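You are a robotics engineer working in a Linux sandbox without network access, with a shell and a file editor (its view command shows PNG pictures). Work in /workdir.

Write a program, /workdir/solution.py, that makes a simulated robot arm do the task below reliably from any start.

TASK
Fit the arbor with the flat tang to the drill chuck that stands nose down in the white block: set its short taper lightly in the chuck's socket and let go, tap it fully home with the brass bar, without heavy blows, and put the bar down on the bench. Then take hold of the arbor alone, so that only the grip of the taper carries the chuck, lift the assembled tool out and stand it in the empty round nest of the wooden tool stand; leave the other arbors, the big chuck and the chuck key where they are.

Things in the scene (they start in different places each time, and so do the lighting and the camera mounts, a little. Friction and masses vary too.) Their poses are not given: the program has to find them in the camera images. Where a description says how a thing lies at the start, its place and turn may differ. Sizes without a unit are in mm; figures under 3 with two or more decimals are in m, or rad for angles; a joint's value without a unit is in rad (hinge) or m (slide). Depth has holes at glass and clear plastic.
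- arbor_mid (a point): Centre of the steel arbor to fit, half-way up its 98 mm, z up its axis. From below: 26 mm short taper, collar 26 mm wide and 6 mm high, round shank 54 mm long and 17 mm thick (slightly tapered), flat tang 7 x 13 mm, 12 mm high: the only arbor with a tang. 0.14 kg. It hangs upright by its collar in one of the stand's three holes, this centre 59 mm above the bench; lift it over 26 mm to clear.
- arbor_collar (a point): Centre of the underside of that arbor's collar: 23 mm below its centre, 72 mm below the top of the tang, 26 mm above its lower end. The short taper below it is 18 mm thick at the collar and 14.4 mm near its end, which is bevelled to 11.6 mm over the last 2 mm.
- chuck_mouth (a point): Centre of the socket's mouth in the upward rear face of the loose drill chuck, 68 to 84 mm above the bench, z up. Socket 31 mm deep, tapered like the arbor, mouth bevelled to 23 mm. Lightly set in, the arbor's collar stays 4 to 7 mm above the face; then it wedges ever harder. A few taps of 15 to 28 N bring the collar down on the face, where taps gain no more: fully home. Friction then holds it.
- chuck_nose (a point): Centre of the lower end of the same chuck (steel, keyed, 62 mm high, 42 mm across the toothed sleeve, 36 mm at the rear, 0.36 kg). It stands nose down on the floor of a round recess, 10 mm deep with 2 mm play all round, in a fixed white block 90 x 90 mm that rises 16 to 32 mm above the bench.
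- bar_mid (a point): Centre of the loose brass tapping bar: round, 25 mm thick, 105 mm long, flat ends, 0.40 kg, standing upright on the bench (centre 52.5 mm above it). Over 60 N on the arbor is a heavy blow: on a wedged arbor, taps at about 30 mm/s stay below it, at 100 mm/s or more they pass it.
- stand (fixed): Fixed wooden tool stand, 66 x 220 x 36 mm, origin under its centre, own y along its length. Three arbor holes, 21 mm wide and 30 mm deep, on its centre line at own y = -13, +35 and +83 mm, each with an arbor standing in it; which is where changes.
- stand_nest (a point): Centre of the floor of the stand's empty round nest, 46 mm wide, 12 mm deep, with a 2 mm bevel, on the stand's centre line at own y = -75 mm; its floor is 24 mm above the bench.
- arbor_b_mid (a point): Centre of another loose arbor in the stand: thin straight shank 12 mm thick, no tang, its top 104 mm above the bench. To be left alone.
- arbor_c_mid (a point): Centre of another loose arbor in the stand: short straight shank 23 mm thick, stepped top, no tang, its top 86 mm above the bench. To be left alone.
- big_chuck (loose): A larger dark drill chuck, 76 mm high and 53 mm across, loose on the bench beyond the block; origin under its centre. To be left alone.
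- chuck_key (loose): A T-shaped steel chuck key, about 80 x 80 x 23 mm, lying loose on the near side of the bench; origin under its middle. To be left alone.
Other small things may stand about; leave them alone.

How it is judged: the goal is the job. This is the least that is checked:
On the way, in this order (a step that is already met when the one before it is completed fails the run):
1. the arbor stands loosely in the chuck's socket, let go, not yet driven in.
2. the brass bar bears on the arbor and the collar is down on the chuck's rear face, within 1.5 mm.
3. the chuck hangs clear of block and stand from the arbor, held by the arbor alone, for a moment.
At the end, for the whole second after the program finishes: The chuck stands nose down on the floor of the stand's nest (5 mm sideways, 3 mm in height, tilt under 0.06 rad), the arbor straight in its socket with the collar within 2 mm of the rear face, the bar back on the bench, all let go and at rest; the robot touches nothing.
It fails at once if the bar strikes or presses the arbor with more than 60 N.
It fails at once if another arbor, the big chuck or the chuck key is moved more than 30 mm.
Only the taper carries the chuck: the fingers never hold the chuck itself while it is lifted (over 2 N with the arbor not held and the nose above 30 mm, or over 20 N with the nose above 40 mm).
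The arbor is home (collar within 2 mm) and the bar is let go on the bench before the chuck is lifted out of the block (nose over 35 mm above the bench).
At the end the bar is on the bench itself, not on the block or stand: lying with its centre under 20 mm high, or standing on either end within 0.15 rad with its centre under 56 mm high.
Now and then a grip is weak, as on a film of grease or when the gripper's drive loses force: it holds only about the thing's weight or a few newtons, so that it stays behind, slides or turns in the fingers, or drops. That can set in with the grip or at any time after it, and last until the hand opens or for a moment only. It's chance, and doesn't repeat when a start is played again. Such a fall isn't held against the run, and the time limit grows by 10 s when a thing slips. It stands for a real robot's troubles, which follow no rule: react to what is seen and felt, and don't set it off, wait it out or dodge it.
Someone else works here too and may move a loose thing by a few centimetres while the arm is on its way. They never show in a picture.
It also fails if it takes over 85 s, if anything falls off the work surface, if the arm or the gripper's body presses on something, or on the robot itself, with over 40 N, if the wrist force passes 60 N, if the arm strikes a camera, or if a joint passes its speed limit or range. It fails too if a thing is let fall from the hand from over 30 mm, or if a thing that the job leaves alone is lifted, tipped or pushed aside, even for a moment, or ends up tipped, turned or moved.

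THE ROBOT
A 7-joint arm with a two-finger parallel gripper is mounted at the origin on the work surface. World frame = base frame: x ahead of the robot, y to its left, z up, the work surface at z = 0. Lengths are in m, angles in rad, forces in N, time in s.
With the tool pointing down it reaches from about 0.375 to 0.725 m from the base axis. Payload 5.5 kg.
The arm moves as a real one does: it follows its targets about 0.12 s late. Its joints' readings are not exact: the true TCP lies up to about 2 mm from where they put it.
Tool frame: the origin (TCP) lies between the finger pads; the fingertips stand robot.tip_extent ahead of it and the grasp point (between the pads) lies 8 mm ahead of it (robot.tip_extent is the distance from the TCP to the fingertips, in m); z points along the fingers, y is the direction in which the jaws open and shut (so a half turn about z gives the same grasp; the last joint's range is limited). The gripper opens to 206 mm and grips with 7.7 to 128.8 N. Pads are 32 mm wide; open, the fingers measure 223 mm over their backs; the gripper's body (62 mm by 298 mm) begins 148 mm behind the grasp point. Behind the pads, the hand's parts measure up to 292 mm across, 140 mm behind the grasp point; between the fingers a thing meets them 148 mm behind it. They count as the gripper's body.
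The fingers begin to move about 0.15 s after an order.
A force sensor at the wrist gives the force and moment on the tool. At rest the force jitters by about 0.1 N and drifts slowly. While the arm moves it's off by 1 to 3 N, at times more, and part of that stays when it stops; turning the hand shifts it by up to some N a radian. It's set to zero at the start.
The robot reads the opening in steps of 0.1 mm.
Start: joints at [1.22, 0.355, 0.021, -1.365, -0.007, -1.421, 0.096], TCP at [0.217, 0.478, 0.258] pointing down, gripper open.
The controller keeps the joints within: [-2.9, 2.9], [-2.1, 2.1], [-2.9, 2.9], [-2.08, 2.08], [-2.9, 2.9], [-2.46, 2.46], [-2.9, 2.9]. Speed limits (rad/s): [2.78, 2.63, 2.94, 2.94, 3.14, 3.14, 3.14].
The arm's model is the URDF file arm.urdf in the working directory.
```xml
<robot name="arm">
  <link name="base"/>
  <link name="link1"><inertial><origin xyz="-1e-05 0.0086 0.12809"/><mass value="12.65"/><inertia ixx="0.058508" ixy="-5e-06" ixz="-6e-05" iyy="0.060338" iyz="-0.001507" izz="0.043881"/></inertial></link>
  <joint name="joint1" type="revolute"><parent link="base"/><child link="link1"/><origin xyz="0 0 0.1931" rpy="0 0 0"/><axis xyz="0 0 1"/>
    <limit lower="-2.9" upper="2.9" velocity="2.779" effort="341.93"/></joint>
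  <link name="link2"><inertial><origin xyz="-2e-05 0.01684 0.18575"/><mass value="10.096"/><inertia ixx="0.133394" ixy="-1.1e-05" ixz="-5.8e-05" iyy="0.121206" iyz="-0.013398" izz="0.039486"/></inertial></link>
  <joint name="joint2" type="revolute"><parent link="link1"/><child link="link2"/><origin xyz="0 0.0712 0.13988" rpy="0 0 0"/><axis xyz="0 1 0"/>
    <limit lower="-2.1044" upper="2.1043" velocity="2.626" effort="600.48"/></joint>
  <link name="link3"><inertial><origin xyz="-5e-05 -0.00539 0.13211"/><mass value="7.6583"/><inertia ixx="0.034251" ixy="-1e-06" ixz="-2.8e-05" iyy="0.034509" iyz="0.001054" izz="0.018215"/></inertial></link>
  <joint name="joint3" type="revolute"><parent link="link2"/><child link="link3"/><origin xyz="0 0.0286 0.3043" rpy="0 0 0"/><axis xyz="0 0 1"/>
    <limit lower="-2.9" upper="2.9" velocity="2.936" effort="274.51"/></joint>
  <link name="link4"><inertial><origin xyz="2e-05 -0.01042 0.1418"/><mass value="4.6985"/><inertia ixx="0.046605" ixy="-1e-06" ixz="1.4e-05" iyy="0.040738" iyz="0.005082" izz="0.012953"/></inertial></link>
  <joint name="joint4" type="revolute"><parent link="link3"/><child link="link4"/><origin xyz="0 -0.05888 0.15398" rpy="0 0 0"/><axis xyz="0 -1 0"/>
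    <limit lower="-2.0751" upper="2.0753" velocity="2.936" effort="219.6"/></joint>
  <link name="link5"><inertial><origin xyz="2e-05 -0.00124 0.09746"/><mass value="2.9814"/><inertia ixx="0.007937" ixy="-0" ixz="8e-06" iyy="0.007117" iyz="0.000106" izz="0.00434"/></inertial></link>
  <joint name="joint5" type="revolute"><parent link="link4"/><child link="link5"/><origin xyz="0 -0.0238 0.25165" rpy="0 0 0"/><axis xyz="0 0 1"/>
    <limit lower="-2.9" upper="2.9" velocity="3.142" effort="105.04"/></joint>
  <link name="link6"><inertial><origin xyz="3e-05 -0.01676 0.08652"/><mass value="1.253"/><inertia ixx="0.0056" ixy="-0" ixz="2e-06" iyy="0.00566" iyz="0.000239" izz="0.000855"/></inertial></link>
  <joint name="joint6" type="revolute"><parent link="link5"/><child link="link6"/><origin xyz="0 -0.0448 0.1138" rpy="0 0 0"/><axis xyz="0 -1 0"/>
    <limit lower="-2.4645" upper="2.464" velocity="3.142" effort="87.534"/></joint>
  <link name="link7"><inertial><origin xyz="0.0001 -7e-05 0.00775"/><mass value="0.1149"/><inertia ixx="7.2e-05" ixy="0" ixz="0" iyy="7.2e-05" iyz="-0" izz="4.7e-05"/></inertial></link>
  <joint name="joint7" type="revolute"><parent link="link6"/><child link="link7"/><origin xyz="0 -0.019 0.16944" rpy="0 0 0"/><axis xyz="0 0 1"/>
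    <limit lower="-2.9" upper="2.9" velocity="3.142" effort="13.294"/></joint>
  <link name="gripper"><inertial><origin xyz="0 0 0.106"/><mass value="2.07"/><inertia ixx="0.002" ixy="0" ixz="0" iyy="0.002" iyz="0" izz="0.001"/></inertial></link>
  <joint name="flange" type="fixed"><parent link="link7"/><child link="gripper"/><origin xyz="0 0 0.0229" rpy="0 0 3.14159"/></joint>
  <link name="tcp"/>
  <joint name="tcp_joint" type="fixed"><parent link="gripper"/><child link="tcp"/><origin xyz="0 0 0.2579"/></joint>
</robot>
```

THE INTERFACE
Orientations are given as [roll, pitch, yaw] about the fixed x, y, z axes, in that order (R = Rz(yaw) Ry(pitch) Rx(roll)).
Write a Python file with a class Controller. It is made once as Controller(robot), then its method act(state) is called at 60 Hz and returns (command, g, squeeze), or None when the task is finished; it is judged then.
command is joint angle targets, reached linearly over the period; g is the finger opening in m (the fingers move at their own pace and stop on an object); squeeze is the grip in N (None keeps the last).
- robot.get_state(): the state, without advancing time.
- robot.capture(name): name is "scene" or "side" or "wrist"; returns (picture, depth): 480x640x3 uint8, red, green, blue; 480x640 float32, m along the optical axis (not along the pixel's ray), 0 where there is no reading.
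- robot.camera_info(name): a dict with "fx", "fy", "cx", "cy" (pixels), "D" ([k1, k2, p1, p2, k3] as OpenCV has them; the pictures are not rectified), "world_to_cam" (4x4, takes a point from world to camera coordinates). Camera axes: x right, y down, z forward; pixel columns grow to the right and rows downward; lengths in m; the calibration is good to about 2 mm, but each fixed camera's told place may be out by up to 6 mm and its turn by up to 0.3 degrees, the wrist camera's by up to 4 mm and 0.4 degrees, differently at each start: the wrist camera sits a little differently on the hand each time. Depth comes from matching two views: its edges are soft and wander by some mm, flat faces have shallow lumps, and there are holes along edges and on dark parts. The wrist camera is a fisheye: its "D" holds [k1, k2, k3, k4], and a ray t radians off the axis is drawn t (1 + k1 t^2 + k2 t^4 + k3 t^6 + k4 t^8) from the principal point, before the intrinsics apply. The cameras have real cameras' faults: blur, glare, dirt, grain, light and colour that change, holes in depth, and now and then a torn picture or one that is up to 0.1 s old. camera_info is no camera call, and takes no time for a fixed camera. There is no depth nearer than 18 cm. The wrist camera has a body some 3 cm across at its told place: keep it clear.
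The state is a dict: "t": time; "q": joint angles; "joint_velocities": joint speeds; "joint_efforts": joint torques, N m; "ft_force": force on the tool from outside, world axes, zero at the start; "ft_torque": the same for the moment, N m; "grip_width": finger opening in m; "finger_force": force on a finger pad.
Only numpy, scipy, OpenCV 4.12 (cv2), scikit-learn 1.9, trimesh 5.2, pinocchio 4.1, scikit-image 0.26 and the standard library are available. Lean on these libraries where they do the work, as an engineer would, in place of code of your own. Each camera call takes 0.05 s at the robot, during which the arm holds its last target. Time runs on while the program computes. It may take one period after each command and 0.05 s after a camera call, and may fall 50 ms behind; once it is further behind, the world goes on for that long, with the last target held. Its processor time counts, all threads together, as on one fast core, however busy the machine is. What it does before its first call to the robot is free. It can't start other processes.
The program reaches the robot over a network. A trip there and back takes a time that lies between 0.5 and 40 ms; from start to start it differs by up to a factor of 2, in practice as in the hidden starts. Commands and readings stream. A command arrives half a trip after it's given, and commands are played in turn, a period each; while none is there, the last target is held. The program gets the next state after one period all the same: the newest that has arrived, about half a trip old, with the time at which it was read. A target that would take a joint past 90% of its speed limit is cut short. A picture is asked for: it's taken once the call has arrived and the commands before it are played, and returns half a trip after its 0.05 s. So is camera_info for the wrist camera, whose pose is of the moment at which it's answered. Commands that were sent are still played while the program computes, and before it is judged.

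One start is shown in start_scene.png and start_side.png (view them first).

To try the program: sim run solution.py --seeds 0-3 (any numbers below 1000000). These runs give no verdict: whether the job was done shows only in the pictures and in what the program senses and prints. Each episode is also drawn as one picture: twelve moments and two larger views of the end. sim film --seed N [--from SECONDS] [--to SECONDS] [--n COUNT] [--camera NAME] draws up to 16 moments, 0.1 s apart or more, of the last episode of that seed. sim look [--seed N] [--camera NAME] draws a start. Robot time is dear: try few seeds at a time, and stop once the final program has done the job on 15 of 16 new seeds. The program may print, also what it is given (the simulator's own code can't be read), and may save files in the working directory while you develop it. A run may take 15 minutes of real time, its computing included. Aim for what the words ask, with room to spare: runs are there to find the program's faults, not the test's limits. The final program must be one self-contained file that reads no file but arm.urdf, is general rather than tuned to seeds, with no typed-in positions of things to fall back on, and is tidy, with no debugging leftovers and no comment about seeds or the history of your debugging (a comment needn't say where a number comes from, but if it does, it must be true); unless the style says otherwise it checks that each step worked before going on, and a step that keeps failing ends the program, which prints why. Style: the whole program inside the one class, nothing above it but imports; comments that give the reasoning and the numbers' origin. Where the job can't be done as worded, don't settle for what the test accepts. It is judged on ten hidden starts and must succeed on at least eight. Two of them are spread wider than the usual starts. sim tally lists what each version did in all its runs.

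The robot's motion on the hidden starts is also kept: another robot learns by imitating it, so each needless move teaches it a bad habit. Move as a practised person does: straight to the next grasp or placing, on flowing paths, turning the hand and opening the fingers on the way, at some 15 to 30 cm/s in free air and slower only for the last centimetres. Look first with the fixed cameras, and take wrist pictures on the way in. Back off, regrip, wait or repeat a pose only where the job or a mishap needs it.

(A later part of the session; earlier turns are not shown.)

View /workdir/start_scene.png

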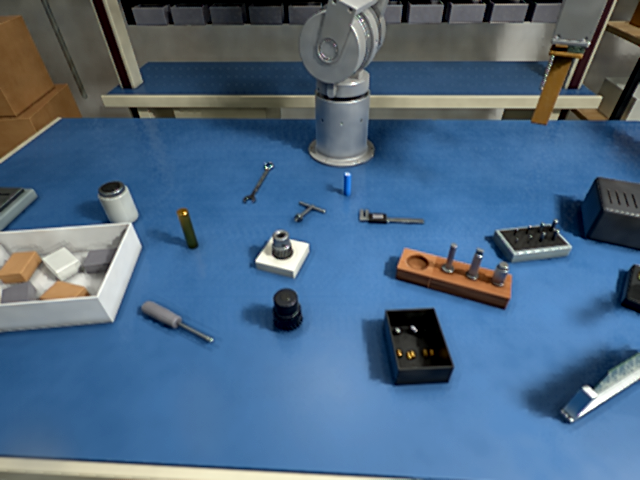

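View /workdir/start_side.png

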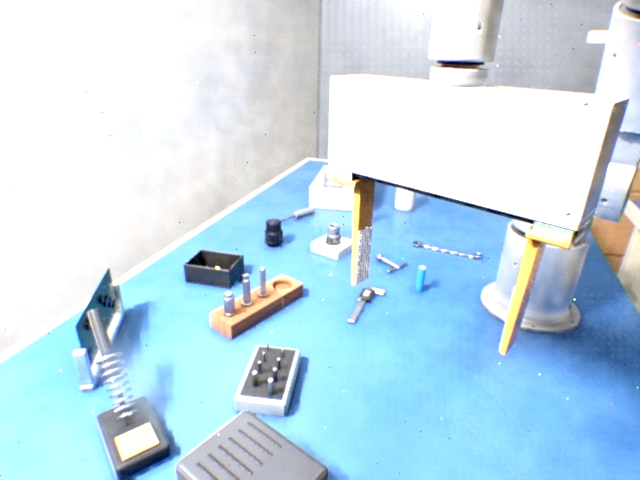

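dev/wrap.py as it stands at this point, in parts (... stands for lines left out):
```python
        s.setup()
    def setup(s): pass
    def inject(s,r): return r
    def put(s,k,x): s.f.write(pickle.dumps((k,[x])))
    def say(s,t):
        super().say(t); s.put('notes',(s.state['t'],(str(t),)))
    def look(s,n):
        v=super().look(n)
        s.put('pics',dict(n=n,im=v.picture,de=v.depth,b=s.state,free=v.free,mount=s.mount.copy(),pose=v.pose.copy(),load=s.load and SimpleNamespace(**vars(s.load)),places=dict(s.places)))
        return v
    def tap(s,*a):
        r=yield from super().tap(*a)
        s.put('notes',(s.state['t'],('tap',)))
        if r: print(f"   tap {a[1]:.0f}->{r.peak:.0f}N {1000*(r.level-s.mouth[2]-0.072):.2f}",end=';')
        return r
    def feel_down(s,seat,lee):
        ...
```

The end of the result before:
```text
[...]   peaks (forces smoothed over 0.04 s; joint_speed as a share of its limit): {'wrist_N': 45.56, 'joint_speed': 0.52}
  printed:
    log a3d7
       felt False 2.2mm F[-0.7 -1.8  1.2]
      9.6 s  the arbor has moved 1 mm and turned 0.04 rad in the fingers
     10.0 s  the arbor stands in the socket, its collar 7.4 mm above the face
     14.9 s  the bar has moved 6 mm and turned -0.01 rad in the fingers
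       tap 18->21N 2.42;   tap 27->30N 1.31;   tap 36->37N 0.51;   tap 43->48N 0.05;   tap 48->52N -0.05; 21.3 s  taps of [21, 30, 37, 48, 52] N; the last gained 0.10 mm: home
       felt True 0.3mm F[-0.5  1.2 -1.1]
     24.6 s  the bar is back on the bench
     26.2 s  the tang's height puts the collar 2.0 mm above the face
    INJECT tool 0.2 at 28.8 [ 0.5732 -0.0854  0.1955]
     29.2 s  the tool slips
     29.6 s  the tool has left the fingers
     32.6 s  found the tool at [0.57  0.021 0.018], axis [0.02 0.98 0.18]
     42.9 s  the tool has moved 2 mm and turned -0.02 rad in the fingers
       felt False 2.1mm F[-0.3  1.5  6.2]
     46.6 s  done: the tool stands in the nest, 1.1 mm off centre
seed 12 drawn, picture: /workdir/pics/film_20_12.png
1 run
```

```bash
cd /workdir; sim film --seed 10 --from 10.5 --to 39 --n 16 --camera scene; python3 dev/plot.py ee60 33 39.4; python3 dev/plot.py a3d7 11.5 16 pics/p2.png; cat > dev/prof.py <<'E'
from off import *
ims=[]
for k in sys.argv[1:]:
    c,d=load(k)
    for j,p in enumerate(d['pics']):
        if p['n']!='wrist' or not 0.005<p['b']['grip_width']<0.026: continue
        ld=p['load'] or (d['pics'][j+1]['load'] if j+1<len(d['pics']) else None)
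        if not ld: continue
        c.mount=p['mount']; c.load=ld; v=view(c,d,p); sh=c.fit_load(v); v.pose=c.mount.copy()
        vv,uu=np.mgrid[100:305,300:330].reshape(2,-1); m=v.depth[vv,uu]>0; P=c.unproject(v,uu[m],vv[m]); P=P[abs(P[:,1])<0.003]
        im=np.full((560,400,3),255,'uint8'); px=lambda q:(int(160+q[0]*3000),int(200+q[2]*3000))
        cv2.rectangle(im,px([-.016,0,-.06]),px([.016,0,.019]),(200,200,200))
        for x,col in((np.zeros(3),(200,120,0)),(sh,(0,160,0))):
            if x is None: continue
            e,a=c.shifted_load(x); n=np.array([a[2],0,-a[0]])
            for sg in(1,-1): cv2.polylines(im,[np.array([px(e+a*h/1e3+sg*n*r/1e3) for r,h in c.SECTIONS[ld.kind]])],False,col)
        for q in P: cv2.circle(im,px(q),1,(0,0,200),-1)
        cv2.putText(im,f"{k} {p['b']['t']:.1f} {None if sh is None else sh.round(1)}",(5,20),0,.5,(0,0,0))
        im[-120:,-120:]=cv2.resize(p['im'][180:300,256:376,::-1],(120,120)); ims.append(im)
sheet(ims,5)
E
python3 dev/prof.py ee60 b2c8 a3d7 | tail -1
```

View /workdir/pics/t.png

View /workdir/pics/p.png

View /workdir/pics/p2.png

View /workdir/pics/film_18_10.png

```text
picture: /workdir/pics/part_1_10.png
```

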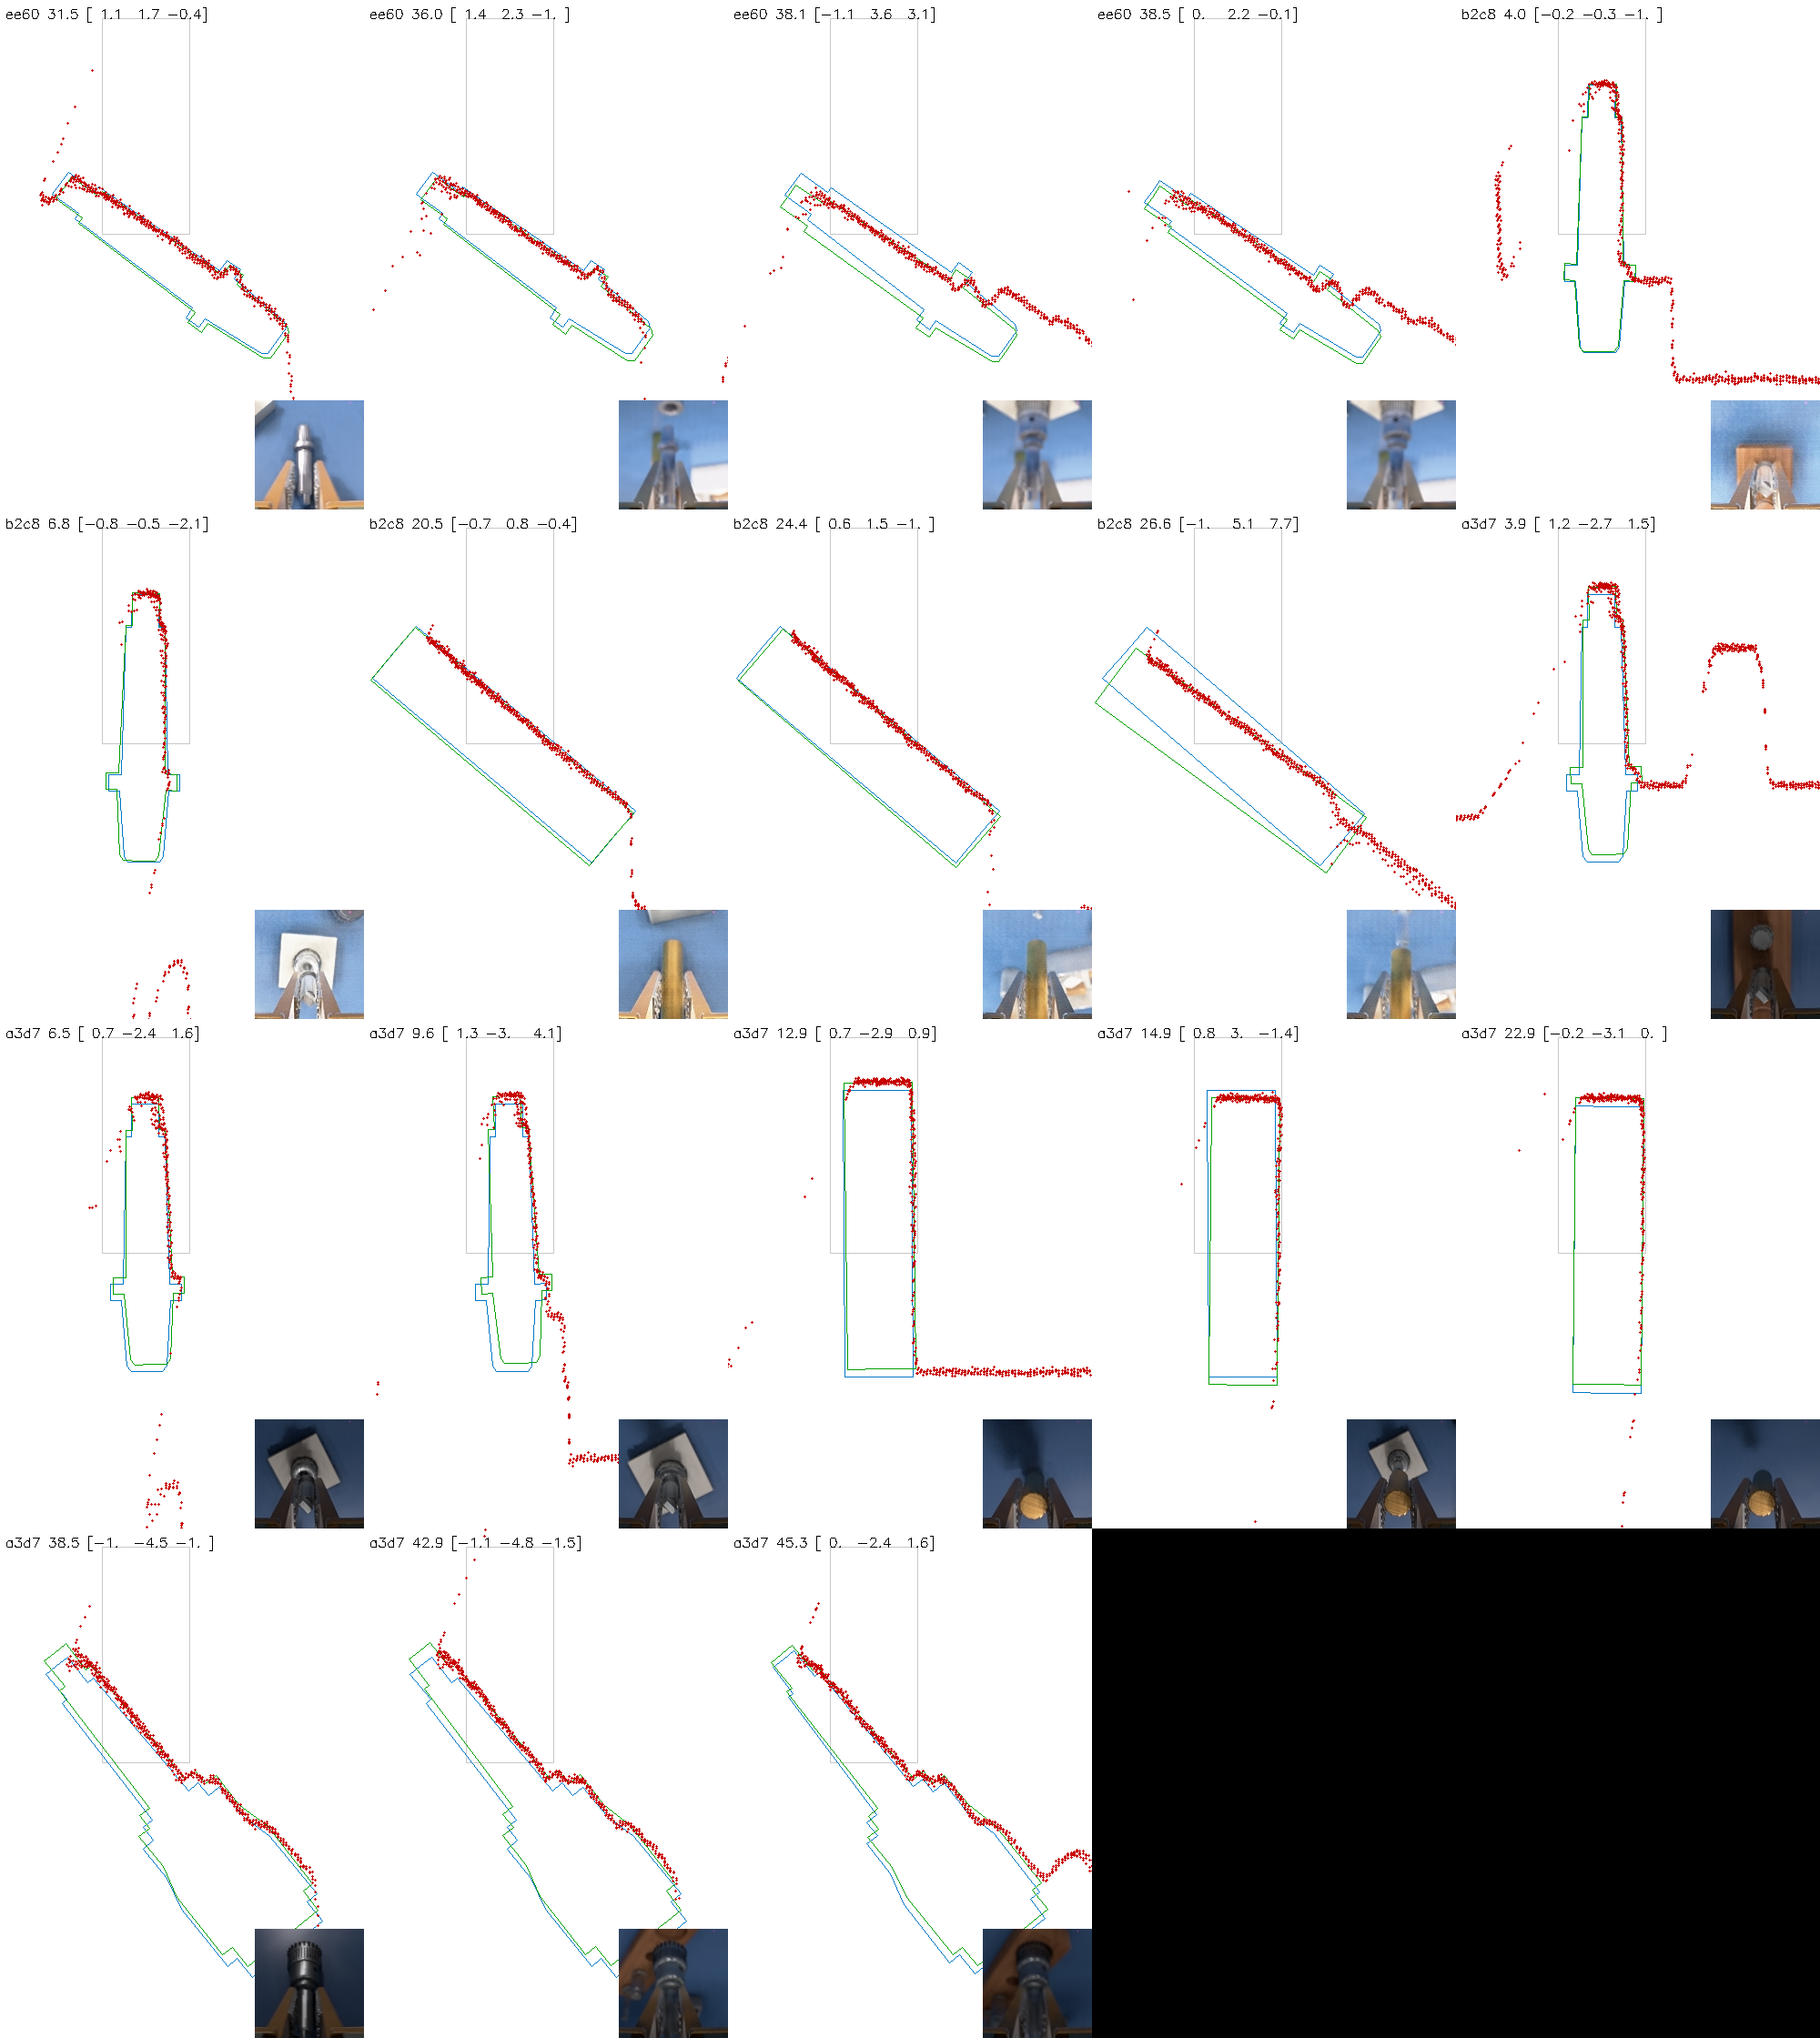

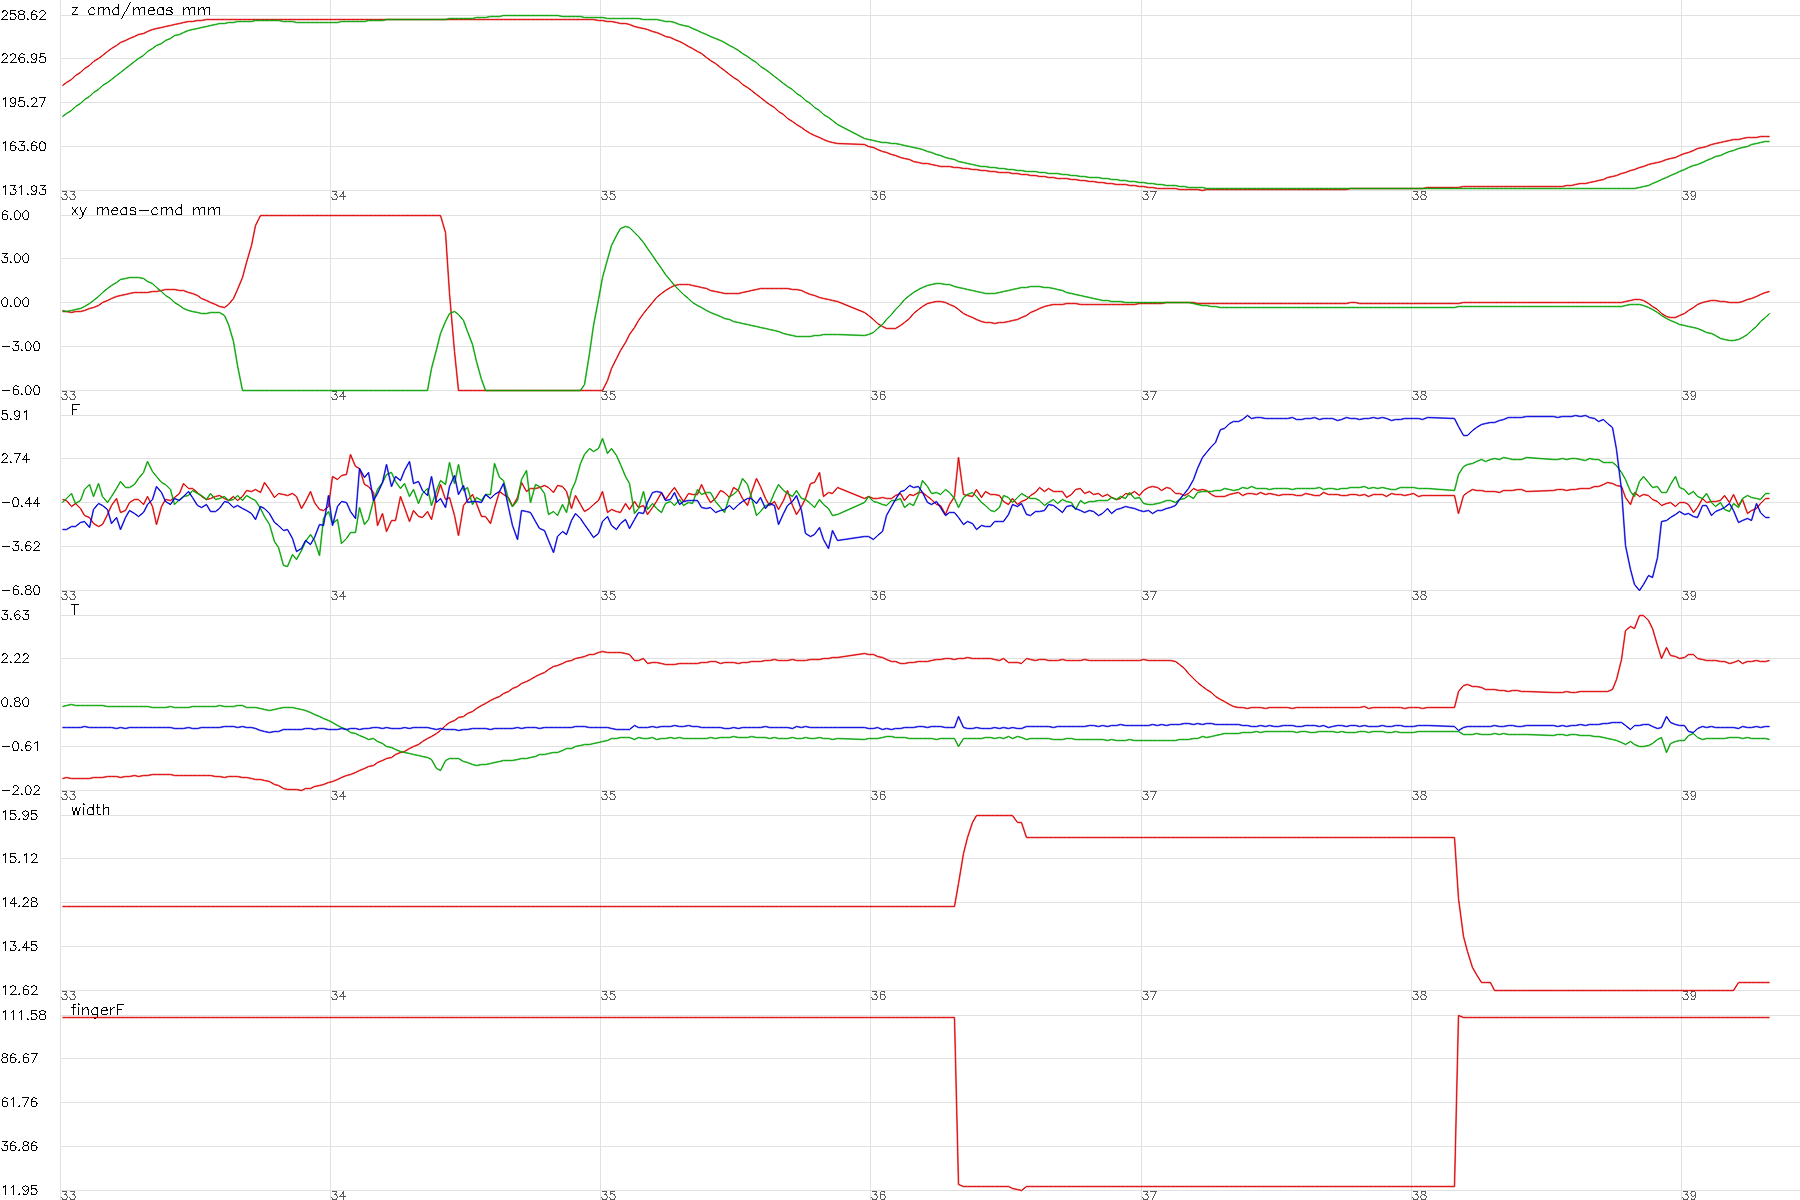

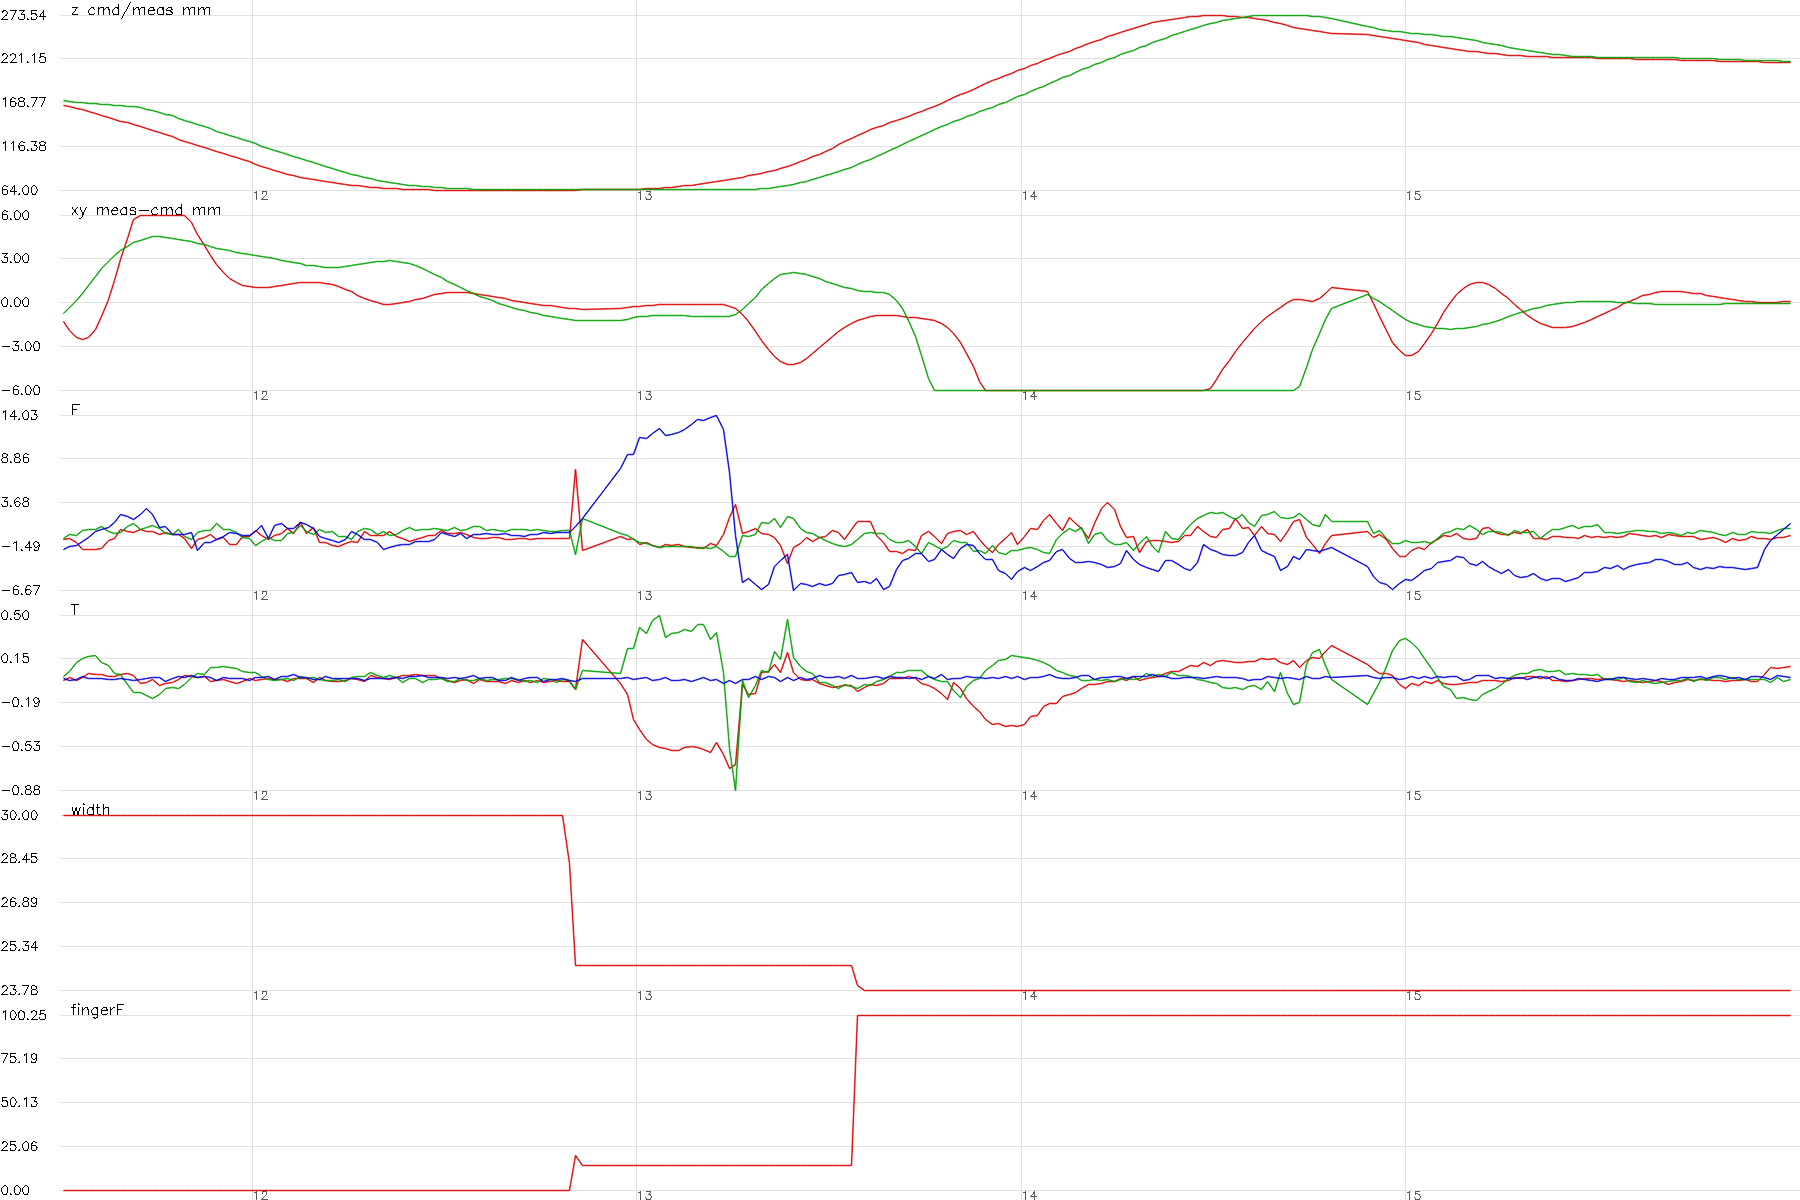

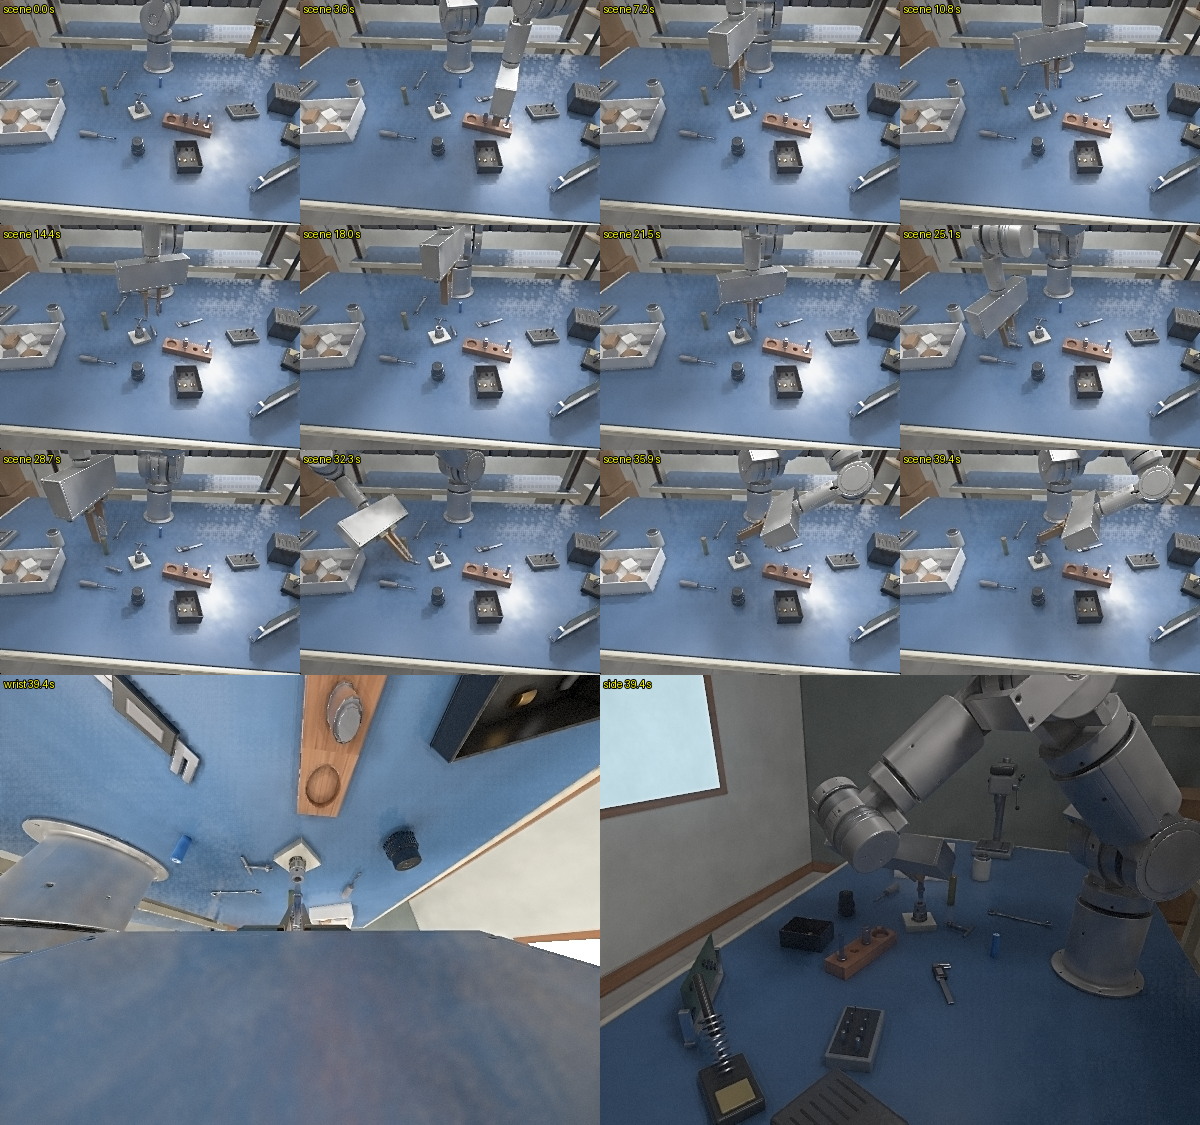

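```bash
cd /workdir; python3 - <<'E'
import sys; sys.path.insert(0,'dev')
from ed import *
between("    def rectangle(","    @staticmethod\n    def join",'''    def box(self, view, centre, half, turn):
        """The silhouette of a box on the bench, centre being that of its top. Where a side faces the camera,
        its lower edge is the one that stands out."""
        corners = [centre + pin.exp3(turn * self.UP) @ (x * half[0], y * half[1], 0) for x, y in ((1, 1), (-1, 1), (-1, -1), (1, -1))]
        edges = []
        for a, b in zip(corners, corners[1:] + corners[:1]):
            drop = centre[2] * self.UP * (np.cross(b - a, self.UP) @ (view.pose[:3, 3] - a) > 0)
            edges.append(self.line(a - drop, b - drop, int(np.linalg.norm(a - b) / 0.006) + 1))
        return self.join(edges)

''')
rep("self.rectangle(centre, self.STAND_HALF","self.box(view, centre, self.STAND_HALF")
rep("self.rectangle(centre, self.BLOCK_HALF","self.box(view, centre, self.BLOCK_HALF")
rep("def block_outline(self, turn)","def block_outline(self, view, turn)")
rep("self.block_outline(turn)","self.block_outline(view, turn)")
rep("self.block_outline(self.block_turn)","self.block_outline(view, self.block_turn)")
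rep('''the tip passes the mouth 26 - 5.5 mm before that.
        yield from self.set_down(self.socket_seat, entry=0.0205, leeway=0.0035)''','''the tip passes the mouth 20 mm before that.
        yield from self.set_down(self.socket_seat, entry=0.020, leeway=0.004)''')
rep("(0.0055 - self.TAPER_LENGTH)","(0.006 - self.TAPER_LENGTH)")
# in-hand shift measured across and along the load
between("    def shifted_load","    def fit_load",'''    def shifted_load(self, shift):
        """The load's pose in the tool frame after a shift at the fingertips: mm across it, mm along it
        (downwards), and a turn in centirad."""
        axis = self.axis_in_hand(self.load.turn)
        gripped = (self.tip * self.UP - self.load.end) @ axis
        turned = self.axis_in_hand(self.load.turn + shift[2] / 100)
        across = np.array([-axis[2], 0.0, axis[0]])
        return self.load.end + gripped * (axis - turned) + (shift[0] * across - shift[1] * axis) / 1000, turned

''')
between("        best, shift = 30, None","    def measure_load",'''        best, shift = 30, None
        # Small slides are always tried; large slides and turns only while nothing fits.
        for slides, turn in [((0, 6, -6), 0), *itertools.product([(0, 15), (30, 45, -15)], (0, 45, -45))]:
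            for slide in slides:
                start = np.array([0.0, slide, turn])
                near = between_pads | (self.off_surface(points, kind, *self.shifted_load(start)) < 0.008)
                if near.sum() > best:
                    x, on = self.fit_shape(points[near], kind, self.shifted_load, start)
                    if on.sum() > 1.03 * best:
                        best, shift, share = on.sum(), x, on[between_pads[near]].sum() / max(between_pads.sum(), 1)
            if shift is not None and share > 0.75:
                break
        return shift

''')
rep("        points = points[np.abs(points[:, 1]) < 0.003]\n","        points = points[np.abs(points[:, 1]) < 0.003]\n        if self.load.depth_error:\n            points[:, 2] -= self.load.depth_error\n")
rep("        shift[1] -= load.depth_error\n","")
between("        # Depth is out by up to 1 %","    def open(self",'''        # Depth is out by up to about 1 %, or 3 mm at the fingers. Nothing has slid yet, so that error shows now.
        seen = self.fit_load(view)
        if seen is not None:
            self.load.depth_error = np.clip((self.shifted_load(seen * (1, 1, 0))[0] - self.load.end)[2], -0.004, 0.004)
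            seen = self.fit_load(view)
        if seen is not None:
            self.shift_load(seen if self.is_plain(seen) or self.load_leans else seen * (0.3, 0.0, 0.3))

''')
rep('''        if self.load.depth_error:
            points[:, 2] -= self.load.depth_error
''','')
rep("        points = points[np.abs(points[:, 1]) < 0.003]\n","        points = points[np.abs(points[:, 1]) < 0.003] - self.load.depth_error * self.UP\n")
rep('''    @staticmethod
    def axis_in_hand''','''    @property
    def load_leans(self):
        """Whether the load is far from in line with the fingers, and so held by the pads' corners only."""
        return abs(self.load.turn) > 0.4

    @staticmethod
    def axis_in_hand''')
rep('''        self.squeeze = self.LIGHT_SQUEEZE
        rest, stuck''','''        self.squeeze = self.LIGHT_SQUEEZE * (2.5 if self.load_leans else 1.0)
        rest, stuck''')
rep('''        yield from self.set_down(self.bar_place, entry=0.0, leeway=0.002)
''','''        # A slide along the plain bar does not show unless the camera looks down on its top.
        yield from self.set_down(self.bar_place, entry=0.0, leeway=0.010 if self.load_leans else 0.002)
''')
# tap: slipping is judged by feel
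rep('''            if tap is None:
                yield from self.regrip_on_tang(home)
''','''            if tap.peak is None:
                yield from self.regrip_on_tang(np.r_[home[:2], tap.level])
''')
rep('''Gives its peak and the level it left the tang at, or None if the bar met no firm stop."""
        while (push := self.force(1)[2] - rest) < turn_back:
            if self.load_end[2] < lowest:
                return None
''','''Gives its peak and the level it left the tang at; no peak if the bar slid in the fingers."""
        touch = None
        while (push := self.force(1)[2] - rest) < turn_back:
            touch = (touch or self.load_end[2]) if push > 2.5 else None  # 2.5 N: most of the bar's weight
            if self.load_end[2] < lowest:
                if touch is None:
                    raise self.Failure("the bar finds no arbor to tap")
                return SimpleNamespace(peak=None, level=touch - push / 6e3)  # the wedge's 6 N per mm
''')
between("    def regrip_on_tang","        load, self.load = self.load, None",'''    def regrip_on_tang(self, tang):
        """The bar slides in the fingers instead of driving. It now rests on the tang: take a new grip there."""
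        self.say("the bar slides in the fingers")
        self.shift_load(np.array([0.0, 1000 * (self.load_end[2] - tang[2]), 0.0]))
        self.load.slipped = True
        self.measure_load(self.look("wrist"))
        if self.apart(self.load_end, tang) > 0.003 or self.load_axis[2] < 0.997:
            raise self.Mishap("the bar does not stand squarely enough on the tang to be let go")
''')
rep("        load, self.load = self.load, None\n","        load = self.load\n")
rep('''        yield from self.unhindered(self.slide(goal, speed=0.08))
''','''        yield from self.unhindered(self.slide(goal + 0.004 * self.UP, end_speed=0.004, speed=0.08))
        # The TCP's height is only good to 2 mm, so the last of the way, close to the bench, is felt out.
        yield from self.wait(0.15)
        rest = self.force(4)[2]
        while self.pos[2] > goal[2] and self.force(1)[2] < rest + 2.5:
            self.pos = self.pos - 0.004 * self.DT * self.UP
            yield
        if self.force(1)[2] > rest + 2.5:
            self.pos = self.pos + 0.002 * self.UP
''')
rep("goal + 0.004 * self.UP, end_speed=0.004, speed=0.08","goal + 0.003 * self.UP, speed=0.08")
rep('''would then come within
        # 3 mm of the bench, or reach more than 9 mm below a lying thing's axis.''','''would then touch the
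        # bench, or reach more than 11 mm below a lying thing's axis.''')
rep("max(0.0, 0.003 - corner, (point[2] - 0.009 - corner)","max(0.0, -corner, (point[2] - 0.011 - corner)")
rep('''        return self.on_stand(self.hole, self.STAND_TOP - self.TAPER_LENGTH)

    def spot_bar''','''        self.tang_reading = tops[self.hole] - self.STAND_TOP - self.COLLAR_TO_TOP
        return self.on_stand(self.hole, self.STAND_TOP - self.TAPER_LENGTH)

    def spot_bar''')
s=None
save()
import ed
ed.s=ed.s.replace("tang_reading","tang_error")
ed.rep("gap = self.top_at(view, pose[0]) - self.mouth[2] - self.COLLAR_TO_TOP","gap = self.top_at(view, pose[0]) - self.tang_error - self.mouth[2] - self.COLLAR_TO_TOP")
ed.rep("        self.tapped_home = False\n","        self.tang_error = 0.0  # by how much depth overstates the tang's height\n        self.tapped_home = False\n")
ed.save()
w=open('dev/wrap.py').read()
w=w.replace("    def put(s,k,x): s.f.write(pickle.dumps((k,[x])))","    def put(s,k,x):\n        if k!='pics' or s.f.tell()<55e6: s.f.write(pickle.dumps((k,[x])))").replace("de=v.depth,","de=(v.depth*1e4).clip(0,65000).astype('u2'),").replace("free=v.free,","").replace("if r: print","if r.peak: print")
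open('dev/wrap.py','w').write(w)
w=open('dev/plot.py').read()
w=w.replace("        d[key]+=x","        if key=='pics' and x[0]['de'].dtype=='u2': x[0]['de']=x[0]['de'].astype('f4')/1e4\n        d[key]+=x")
open('dev/plot.py','w').write(w)
E
python3 dev/plot.py ee60 11.8 13.6
cat > dev/a.py <<'E'
from off import *
import os
for f in sorted(glob.glob('data/r_*'),key=os.path.getmtime)[4:]:
    k=f[-8:-4]; c,d=load(k)
    try: c.survey()
    except Exception as e: print(k,e); continue
    W=[p for p in d['pics'] if p['n']=='wrist']
    if len(W)<4: continue
    s0=c.stand.copy(); m0=c.mouth.copy(); h0=c.hole
    v=view(c,d,W[1]); a=c.spot_arbor(v); old=W[2]['places']['arbor']
    p=next((p for p in W if p['load'] and p['b']['t']>5 and c.apart(fk(p['b']['q'])[:3,3],c.mouth)<0.02),None)
    if p is None: continue
    c.load=p['load']; v=view(c,d,p); c.refine_chuck(v); t=time.process_time(); sh=c.fit_load(v); t=time.process_time()-t
    S=[s for s in d['st'] if p['b']['t']+0.8<s['t']<p['b']['t']+0.9]
    print(k,h0==c.hole,'stand d',((c.stand-s0)*1e3).round(1),'arbor vs old',((a-old)*1e3).round(1),'mouth-scene',((c.mouth-m0)*1e3).round(1),'mouth vs old aim',((c.mouth-S[0]['cmd']-v.hand[:3,:3]@c.load.end)[:2]*1e3).round(1),sh.round(1),round(t,3),round(c.tang_error*1e3,1))
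E
python3 dev/a.py
```

View /workdir/pics/p.png

```text
Traceback (most recent call last):
  File "/workdir/dev/a.py", line 15, in <module>
    print(k,h0==c.hole,'stand d',((c.stand-s0)*1e3).round(1),'arbor vs old',((a-old)*1e3).round(1),'mouth-scene',((c.mouth-m0)*1e3).round(1),'mouth vs old aim',((c.mouth-S[0]['cmd']-v.hand[:3,:3]@c.load.end)[:2]*1e3).round(1),sh.round(1),round(t,3),round(c.tang_error*1e3,1))
                                                                                                                                                                                                                                  ^^^^^^^^
AttributeError: 'NoneType' object has no attribute 'round'
```

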